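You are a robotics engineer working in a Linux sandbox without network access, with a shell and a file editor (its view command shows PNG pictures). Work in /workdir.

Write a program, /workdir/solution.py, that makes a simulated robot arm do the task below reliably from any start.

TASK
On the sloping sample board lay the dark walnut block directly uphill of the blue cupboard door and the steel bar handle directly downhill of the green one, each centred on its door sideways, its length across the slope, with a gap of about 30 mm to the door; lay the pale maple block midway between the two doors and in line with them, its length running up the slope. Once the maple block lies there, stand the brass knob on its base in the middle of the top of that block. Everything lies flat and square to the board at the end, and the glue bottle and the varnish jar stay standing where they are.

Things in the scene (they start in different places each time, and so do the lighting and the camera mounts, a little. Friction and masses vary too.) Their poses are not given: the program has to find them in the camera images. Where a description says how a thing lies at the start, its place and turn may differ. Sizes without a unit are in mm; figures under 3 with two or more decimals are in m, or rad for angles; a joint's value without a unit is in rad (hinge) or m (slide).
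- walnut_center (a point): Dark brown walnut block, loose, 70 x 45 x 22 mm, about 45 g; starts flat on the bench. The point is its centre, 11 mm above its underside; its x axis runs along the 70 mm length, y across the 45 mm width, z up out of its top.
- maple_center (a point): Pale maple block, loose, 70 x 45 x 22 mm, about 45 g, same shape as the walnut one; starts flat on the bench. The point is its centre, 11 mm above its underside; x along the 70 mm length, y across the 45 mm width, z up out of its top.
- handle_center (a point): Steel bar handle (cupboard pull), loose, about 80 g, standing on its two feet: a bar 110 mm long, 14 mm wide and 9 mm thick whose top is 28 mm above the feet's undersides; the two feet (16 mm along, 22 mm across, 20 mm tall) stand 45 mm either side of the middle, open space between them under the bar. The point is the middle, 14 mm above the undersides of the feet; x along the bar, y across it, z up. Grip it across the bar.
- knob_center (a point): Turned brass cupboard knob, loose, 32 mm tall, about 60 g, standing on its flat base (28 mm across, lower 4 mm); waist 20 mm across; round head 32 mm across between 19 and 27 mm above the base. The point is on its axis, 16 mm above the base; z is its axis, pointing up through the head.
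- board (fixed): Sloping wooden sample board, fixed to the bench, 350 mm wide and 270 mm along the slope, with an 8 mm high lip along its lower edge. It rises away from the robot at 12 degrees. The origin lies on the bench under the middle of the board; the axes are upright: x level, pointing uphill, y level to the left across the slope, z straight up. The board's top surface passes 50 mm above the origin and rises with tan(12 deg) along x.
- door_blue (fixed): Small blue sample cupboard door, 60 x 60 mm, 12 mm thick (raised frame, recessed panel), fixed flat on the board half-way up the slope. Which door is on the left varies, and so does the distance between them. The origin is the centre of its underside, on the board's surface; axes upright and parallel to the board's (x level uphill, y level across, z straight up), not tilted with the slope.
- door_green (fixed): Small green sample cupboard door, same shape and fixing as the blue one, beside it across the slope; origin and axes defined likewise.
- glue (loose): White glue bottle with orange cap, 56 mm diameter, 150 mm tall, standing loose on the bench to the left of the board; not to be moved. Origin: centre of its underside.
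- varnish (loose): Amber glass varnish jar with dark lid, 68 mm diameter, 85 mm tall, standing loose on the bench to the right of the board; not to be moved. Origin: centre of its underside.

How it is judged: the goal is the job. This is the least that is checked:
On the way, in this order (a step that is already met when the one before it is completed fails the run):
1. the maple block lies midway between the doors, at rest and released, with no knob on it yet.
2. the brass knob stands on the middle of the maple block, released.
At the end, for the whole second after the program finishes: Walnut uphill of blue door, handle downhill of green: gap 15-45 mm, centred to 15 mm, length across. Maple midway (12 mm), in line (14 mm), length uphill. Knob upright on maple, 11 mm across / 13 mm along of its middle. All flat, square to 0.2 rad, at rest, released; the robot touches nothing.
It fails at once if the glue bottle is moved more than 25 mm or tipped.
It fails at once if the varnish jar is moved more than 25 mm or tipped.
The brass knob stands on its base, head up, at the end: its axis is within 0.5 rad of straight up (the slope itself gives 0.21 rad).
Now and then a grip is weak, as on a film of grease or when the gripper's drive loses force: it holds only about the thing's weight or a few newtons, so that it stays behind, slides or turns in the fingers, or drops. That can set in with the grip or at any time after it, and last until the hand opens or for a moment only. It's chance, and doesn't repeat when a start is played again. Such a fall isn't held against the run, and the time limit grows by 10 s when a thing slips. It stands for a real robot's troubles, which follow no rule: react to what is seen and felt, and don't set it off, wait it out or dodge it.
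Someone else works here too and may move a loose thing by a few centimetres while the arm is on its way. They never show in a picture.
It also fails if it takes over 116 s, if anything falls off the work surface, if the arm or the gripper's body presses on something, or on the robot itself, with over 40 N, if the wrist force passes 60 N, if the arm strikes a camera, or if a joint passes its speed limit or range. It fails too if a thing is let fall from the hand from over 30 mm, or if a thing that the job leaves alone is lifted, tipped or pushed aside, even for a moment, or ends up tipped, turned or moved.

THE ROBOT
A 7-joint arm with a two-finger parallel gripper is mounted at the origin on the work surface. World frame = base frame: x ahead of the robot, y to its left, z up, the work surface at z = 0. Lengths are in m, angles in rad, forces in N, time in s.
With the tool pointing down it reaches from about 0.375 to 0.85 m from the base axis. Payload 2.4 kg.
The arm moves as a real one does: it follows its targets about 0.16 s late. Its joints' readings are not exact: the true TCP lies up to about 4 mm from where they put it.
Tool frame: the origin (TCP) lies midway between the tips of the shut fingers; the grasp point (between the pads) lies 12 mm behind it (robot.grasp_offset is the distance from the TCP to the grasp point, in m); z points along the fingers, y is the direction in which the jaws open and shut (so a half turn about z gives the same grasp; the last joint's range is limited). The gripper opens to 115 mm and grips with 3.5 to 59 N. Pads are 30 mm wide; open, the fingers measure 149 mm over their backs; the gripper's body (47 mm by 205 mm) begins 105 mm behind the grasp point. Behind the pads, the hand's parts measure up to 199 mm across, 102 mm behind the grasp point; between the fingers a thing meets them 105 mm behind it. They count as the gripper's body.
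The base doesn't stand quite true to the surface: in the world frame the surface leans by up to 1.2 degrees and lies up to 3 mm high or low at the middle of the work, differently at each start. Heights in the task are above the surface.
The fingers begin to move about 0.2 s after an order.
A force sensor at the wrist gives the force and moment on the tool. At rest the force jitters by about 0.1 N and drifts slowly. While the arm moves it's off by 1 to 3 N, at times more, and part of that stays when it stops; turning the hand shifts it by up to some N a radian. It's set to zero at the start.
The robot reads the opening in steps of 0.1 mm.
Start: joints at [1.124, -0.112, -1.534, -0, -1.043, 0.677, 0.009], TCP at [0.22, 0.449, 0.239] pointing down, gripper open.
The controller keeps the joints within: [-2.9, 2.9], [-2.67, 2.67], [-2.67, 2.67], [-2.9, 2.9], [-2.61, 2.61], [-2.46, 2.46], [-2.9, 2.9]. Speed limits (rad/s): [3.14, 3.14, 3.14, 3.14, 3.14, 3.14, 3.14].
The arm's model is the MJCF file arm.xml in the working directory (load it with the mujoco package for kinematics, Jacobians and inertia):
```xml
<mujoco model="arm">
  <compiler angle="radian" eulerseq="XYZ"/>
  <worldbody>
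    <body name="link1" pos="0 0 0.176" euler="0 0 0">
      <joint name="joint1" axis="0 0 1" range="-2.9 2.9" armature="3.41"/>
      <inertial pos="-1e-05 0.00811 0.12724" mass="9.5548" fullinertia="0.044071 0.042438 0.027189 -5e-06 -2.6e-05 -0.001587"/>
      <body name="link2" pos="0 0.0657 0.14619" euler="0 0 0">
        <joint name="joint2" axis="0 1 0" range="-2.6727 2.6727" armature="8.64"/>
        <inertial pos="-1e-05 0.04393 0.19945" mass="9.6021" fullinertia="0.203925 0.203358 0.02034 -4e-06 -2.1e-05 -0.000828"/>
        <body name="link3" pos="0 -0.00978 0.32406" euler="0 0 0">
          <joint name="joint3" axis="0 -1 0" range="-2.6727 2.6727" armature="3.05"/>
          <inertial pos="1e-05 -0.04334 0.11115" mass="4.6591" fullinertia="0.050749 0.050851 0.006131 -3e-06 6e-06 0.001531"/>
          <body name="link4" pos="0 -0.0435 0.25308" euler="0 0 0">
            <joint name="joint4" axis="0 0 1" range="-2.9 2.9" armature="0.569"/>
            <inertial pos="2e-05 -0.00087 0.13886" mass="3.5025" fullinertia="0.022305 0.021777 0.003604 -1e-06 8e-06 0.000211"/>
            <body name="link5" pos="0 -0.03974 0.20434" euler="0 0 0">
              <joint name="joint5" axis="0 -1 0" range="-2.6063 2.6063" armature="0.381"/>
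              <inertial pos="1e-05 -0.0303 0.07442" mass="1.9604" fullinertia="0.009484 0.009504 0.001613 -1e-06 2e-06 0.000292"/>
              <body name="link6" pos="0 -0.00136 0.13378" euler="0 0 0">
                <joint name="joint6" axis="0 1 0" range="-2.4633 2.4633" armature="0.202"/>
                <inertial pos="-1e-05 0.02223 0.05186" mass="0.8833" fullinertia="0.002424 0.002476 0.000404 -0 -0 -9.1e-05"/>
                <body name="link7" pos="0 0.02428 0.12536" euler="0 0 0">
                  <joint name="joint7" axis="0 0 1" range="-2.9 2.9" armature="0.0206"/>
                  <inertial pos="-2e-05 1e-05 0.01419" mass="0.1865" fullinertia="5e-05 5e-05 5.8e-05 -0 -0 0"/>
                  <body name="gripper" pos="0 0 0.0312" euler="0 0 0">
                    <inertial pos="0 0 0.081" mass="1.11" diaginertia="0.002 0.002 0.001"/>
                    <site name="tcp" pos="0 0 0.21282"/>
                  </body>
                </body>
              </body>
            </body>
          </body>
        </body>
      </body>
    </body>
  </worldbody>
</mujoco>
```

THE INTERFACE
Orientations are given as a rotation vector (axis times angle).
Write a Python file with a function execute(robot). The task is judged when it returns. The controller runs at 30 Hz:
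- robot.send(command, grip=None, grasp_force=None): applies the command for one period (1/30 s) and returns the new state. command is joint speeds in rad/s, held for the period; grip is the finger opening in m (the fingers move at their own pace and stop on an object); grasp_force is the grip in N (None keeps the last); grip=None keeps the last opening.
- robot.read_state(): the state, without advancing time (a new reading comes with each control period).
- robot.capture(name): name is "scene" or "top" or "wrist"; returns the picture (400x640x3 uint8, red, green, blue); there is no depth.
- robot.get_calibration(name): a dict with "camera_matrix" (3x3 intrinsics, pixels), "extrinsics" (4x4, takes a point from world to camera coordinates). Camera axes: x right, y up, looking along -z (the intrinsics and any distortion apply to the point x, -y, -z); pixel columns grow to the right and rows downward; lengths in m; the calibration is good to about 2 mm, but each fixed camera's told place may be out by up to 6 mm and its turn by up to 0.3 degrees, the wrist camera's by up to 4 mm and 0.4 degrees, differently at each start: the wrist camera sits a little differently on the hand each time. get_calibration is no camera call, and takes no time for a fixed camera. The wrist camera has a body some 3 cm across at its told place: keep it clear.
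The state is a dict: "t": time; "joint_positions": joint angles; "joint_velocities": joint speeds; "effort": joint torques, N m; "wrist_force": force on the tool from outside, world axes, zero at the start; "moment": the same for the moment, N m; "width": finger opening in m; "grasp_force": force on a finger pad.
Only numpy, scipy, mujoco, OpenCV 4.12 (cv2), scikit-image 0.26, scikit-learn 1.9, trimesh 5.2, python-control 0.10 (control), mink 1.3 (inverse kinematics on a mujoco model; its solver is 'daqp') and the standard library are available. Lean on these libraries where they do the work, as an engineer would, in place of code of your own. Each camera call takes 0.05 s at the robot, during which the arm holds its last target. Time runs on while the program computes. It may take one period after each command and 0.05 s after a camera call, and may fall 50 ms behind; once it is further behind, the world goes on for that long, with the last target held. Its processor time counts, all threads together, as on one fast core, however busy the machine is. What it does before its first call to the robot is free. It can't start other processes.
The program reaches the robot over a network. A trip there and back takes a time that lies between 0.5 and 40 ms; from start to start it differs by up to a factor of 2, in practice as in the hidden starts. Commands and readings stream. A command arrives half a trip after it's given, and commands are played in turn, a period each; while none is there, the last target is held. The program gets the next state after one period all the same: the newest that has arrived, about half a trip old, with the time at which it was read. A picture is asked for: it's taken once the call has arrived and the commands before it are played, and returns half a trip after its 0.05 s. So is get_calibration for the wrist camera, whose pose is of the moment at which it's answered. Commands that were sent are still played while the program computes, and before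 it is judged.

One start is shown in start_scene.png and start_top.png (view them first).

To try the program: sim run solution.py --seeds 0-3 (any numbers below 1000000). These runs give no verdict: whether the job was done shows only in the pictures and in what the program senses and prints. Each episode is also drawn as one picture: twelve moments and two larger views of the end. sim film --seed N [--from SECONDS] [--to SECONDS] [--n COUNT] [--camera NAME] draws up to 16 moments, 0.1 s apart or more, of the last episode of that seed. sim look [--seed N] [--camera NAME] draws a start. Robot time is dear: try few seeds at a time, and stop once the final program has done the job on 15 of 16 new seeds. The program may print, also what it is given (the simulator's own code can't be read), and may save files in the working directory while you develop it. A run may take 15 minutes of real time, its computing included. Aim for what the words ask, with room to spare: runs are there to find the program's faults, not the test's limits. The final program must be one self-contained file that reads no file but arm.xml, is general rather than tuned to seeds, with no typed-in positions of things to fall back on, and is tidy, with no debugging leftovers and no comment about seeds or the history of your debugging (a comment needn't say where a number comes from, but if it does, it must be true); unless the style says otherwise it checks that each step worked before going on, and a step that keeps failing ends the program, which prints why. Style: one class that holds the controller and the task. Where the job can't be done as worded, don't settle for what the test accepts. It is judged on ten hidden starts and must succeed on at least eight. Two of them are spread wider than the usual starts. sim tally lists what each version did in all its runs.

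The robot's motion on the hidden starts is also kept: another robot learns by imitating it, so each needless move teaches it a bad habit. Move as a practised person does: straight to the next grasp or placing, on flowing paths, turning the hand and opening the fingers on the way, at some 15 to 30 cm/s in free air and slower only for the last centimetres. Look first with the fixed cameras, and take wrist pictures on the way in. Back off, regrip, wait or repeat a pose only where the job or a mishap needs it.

View /workdir/start_scene.png

View /workdir/start_top.png

```bash
cd /workdir; ls -la; sim --help; sim run --help; sim look --help; sim film --help; nproc; python --version
```

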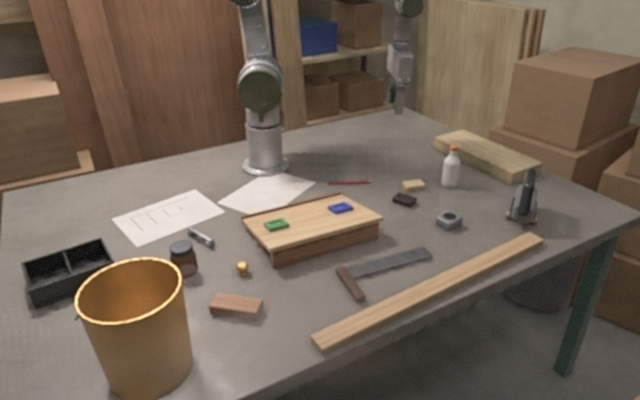

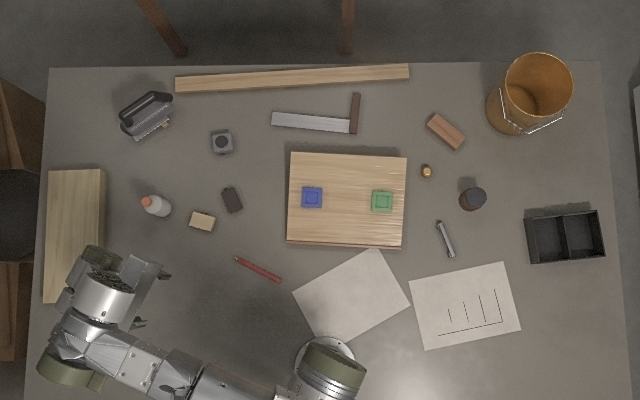

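```text
total 644
drwxr-xr-x  3 agent agent   4096 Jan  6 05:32 .
drwxr-xr-x 23 root  root    4096 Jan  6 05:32 ..
-rw-r--r--  1 agent agent   2429 Jan  1  1970 arm.xml
drwxr-xr-x  2 agent agent   4096 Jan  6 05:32 pics
-rw-r--r--  1 agent agent 319244 Jan  1  1970 start_scene.png
-rw-r--r--  1 agent agent 323437 Jan  1  1970 start_top.png
usage: sim [-h] {run,look,film,tally} ...

positional arguments:
  {run,look,film,tally}

options:
  -h, --help            show this help message and exit
usage: sim run [-h] [--seeds SEEDS] [--film] program

positional arguments:
  program

options:
  -h, --help     show this help message and exit
  --seeds SEEDS
  --film
usage: sim look [-h] [--seed SEED] [--camera CAMERA]

options:
  -h, --help       show this help message and exit
  --seed SEED
  --camera CAMERA
usage: sim film [-h] [--seed SEED] [--from START] [--to STOP] [--n N]
                [--camera CAMERA]

options:
  -h, --help       show this help message and exit
  --seed SEED
  --from START
  --to STOP
  --n N
  --camera CAMERA
4
Python 3.13.15
```

```bash
cd /workdir; for s in 1 2 3 4; do sim look --seed $s --camera top; done; sim look --seed 1 --camera wrist; sim look --seed 1; ls pics; sim tally
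```

```text
picture: /workdir/pics/look_1.png
picture: /workdir/pics/look_2.png
picture: /workdir/pics/look_3.png
picture: /workdir/pics/look_4.png
picture: /workdir/pics/look_5.png
picture: /workdir/pics/look_6.png
look_1.png
look_2.png
look_3.png
look_4.png
look_5.png
look_6.png
no runs yet
```

```bash
cd /workdir; python -c "
import cv2,numpy as np
im=[cv2.imread(f'pics/look_{i}.png') for i in range(1,7)]
print([i.shape for i in im])
im=[cv2.resize(i,(640,400)) for i in im]
cv2.imwrite('m.png',np.vstack([np.hstack(im[i:i+2]) for i in (0,2,4)]))"
```

View /workdir/m.png

```text
[(400, 640, 3), (400, 640, 3), (400, 640, 3), (400, 640, 3), (400, 640, 3), (400, 640, 3)]
```

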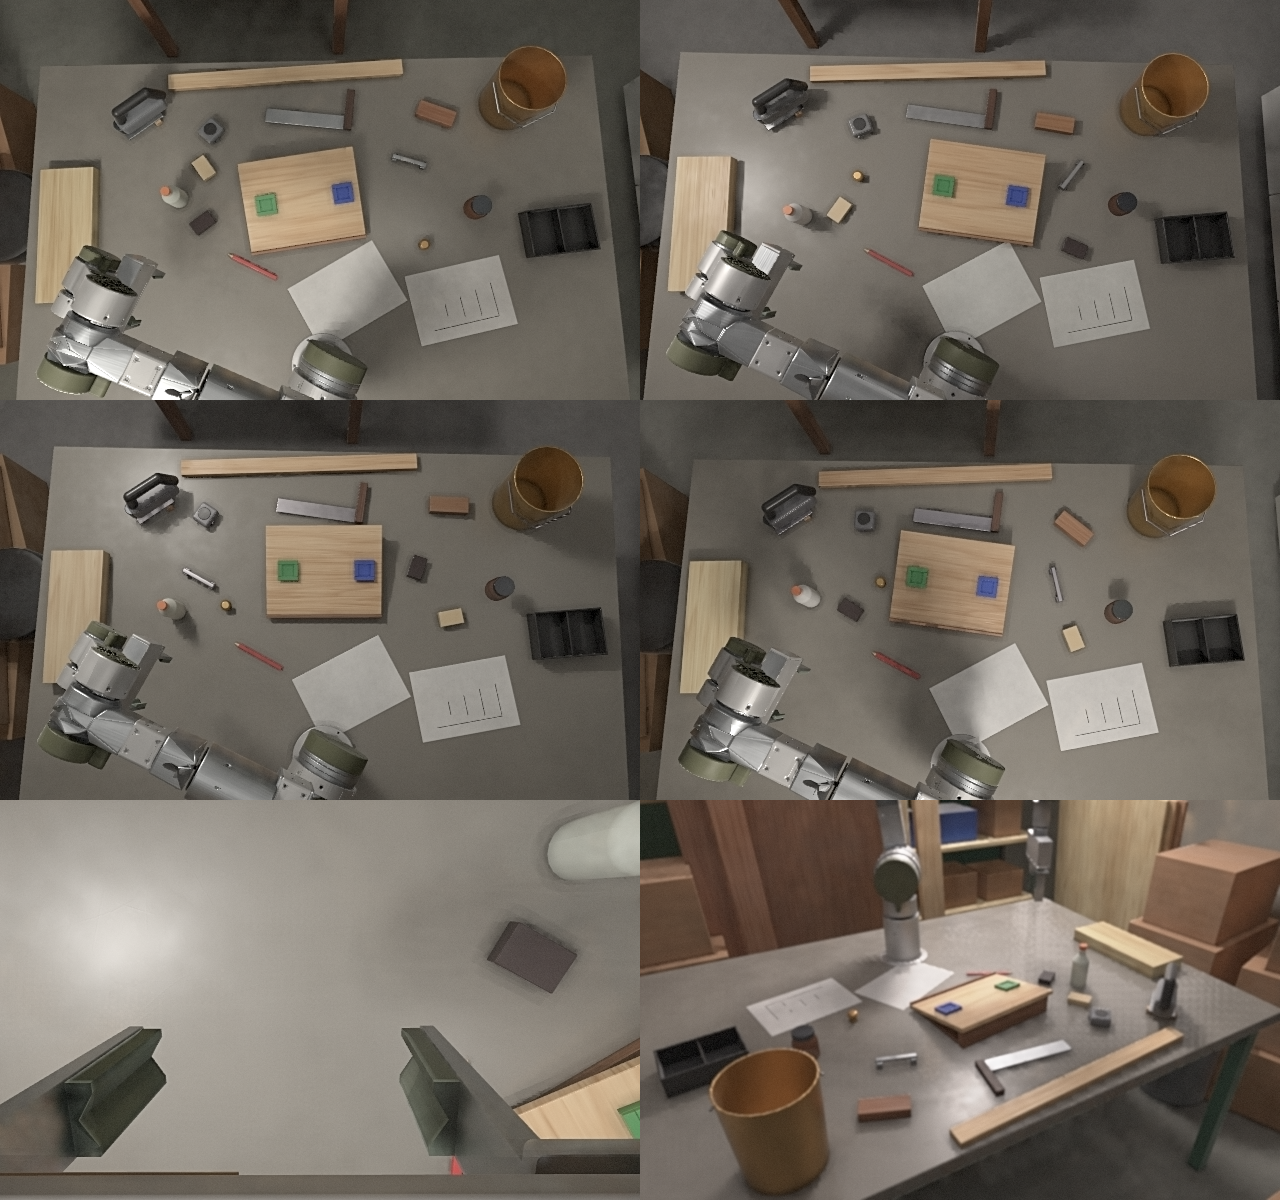

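```bash
cd /workdir; mkdir -p data; cat > probe.py <<'E'
import numpy as np, pickle, time, os
def execute(robot):
    d={}
    d['state']=robot.read_state()
    for n in ('top','scene','wrist'):
        d[n]=robot.capture(n); d[n+'_cal']=robot.get_calibration(n)
    d['state2']=robot.read_state()
    k=len([f for f in os.listdir('data') if f.startswith('p')])
    pickle.dump(d,open(f'data/p{k}.pkl','wb'))
    if k==0:
        np.set_printoptions(precision=4,suppress=True)
        print(d['state'],d['state2'],robot.grasp_offset,[a for a in dir(robot) if a[0]!='_'])
        for n in ('top','scene','wrist'): print(n,d[n+'_cal'])
E
sim run probe.py --seeds 0-0; ls data pics
```

```text
seed 0: ran (1.61 s)
  peaks (forces smoothed over 0.04 s; joint_speed as a share of its limit): {'wrist_N': 1.08, 'joint_speed': 0.01}
  printed:
    {'t': 0.0, 'joint_positions': array([ 1.1238, -0.1066, -1.5443,  0.0014, -1.0453,  0.6767,  0.0088]), 'joint_velocities': array([-0.0036,  0.02  , -0.0278,  0.003 , -0.0095,  0.0068,  0.0004]), 'effort': array([ -0.0749, -34.2206,  39.0006,  -1.771 ,   2.6279,   0.1487,
             0.0043]), 'wrist_force': array([0., 0., 0.]), 'moment': array([-0.0032, -0.0021, -0.0048]), 'grasp_force': 0.0, 'width': 0.11524799999999999} {'t': 0.2917, 'joint_positions': array([ 1.1238, -0.1062, -1.5447,  0.0015, -1.0454,  0.6768,  0.0088]), 'joint_velocities': array([ 0.0009, -0.0132,  0.0174, -0.0037,  0.0064, -0.0031,  0.0001]), 'effort': array([ -0.0687, -34.2469,  38.9914,  -1.7715,   2.6167,   0.1561,
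             0.0012]), 'wrist_force': array([-0.0594, -0.5845, -0.7261]), 'moment': array([-0.0189,  0.0273,  0.0036]), 'grasp_force': 0.0, 'width': 0.11524799999999999} 0.0115 ['PlanningError', 'capture', 'get_calibration', 'grasp_offset', 'read_state', 'send']
    top {'camera_matrix': array([[501.999 ,   0.    , 323.6025],
           [  0.    , 501.999 , 198.4177],
           [  0.    ,   0.    ,   1.    ]]), 'extrinsics': array([[-0.0073, -0.9999, -0.0101, -0.016 ],
           [ 0.9887, -0.0088,  0.1496, -0.4905],
           [-0.1497, -0.0089,  0.9887, -1.4643],
           [ 0.    ,  0.    ,  0.    ,  1.    ]])}
    scene {'camera_matrix': array([[473.1227,   0.    , 324.7631],
           [  0.    , 473.1227, 198.1908],
           [  0.    ,   0.    ,   1.    ]]), 'extrinsics': array([[ 0.4792,  0.8776,  0.0134, -0.2247],
           [-0.468 ,  0.2426,  0.8498,  0.1712],
           [ 0.7425, -0.4135,  0.527 , -1.8385],
           [ 0.    ,  0.    ,  0.    ,  1.    ]])}
    wrist {'camera_matrix': array([[417.1464,   0.    , 326.3891],
           [  0.    , 417.1464, 199.545 ],
           [  0.    ,   0.    ,   1.    ]]), 'extrinsics': array([[ 0.898 , -0.44  , -0.0034, -0.0173],
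           [ 0.4253,  0.87  , -0.2493, -0.4452],
           [ 0.1126,  0.2225,  0.9684, -0.5503],
           [ 0.    ,  0.    ,  0.    ,  1.    ]])}
1 run
data:
p0.pkl

pics:
look_1.png
look_2.png
look_3.png
look_4.png
look_5.png
look_6.png
```

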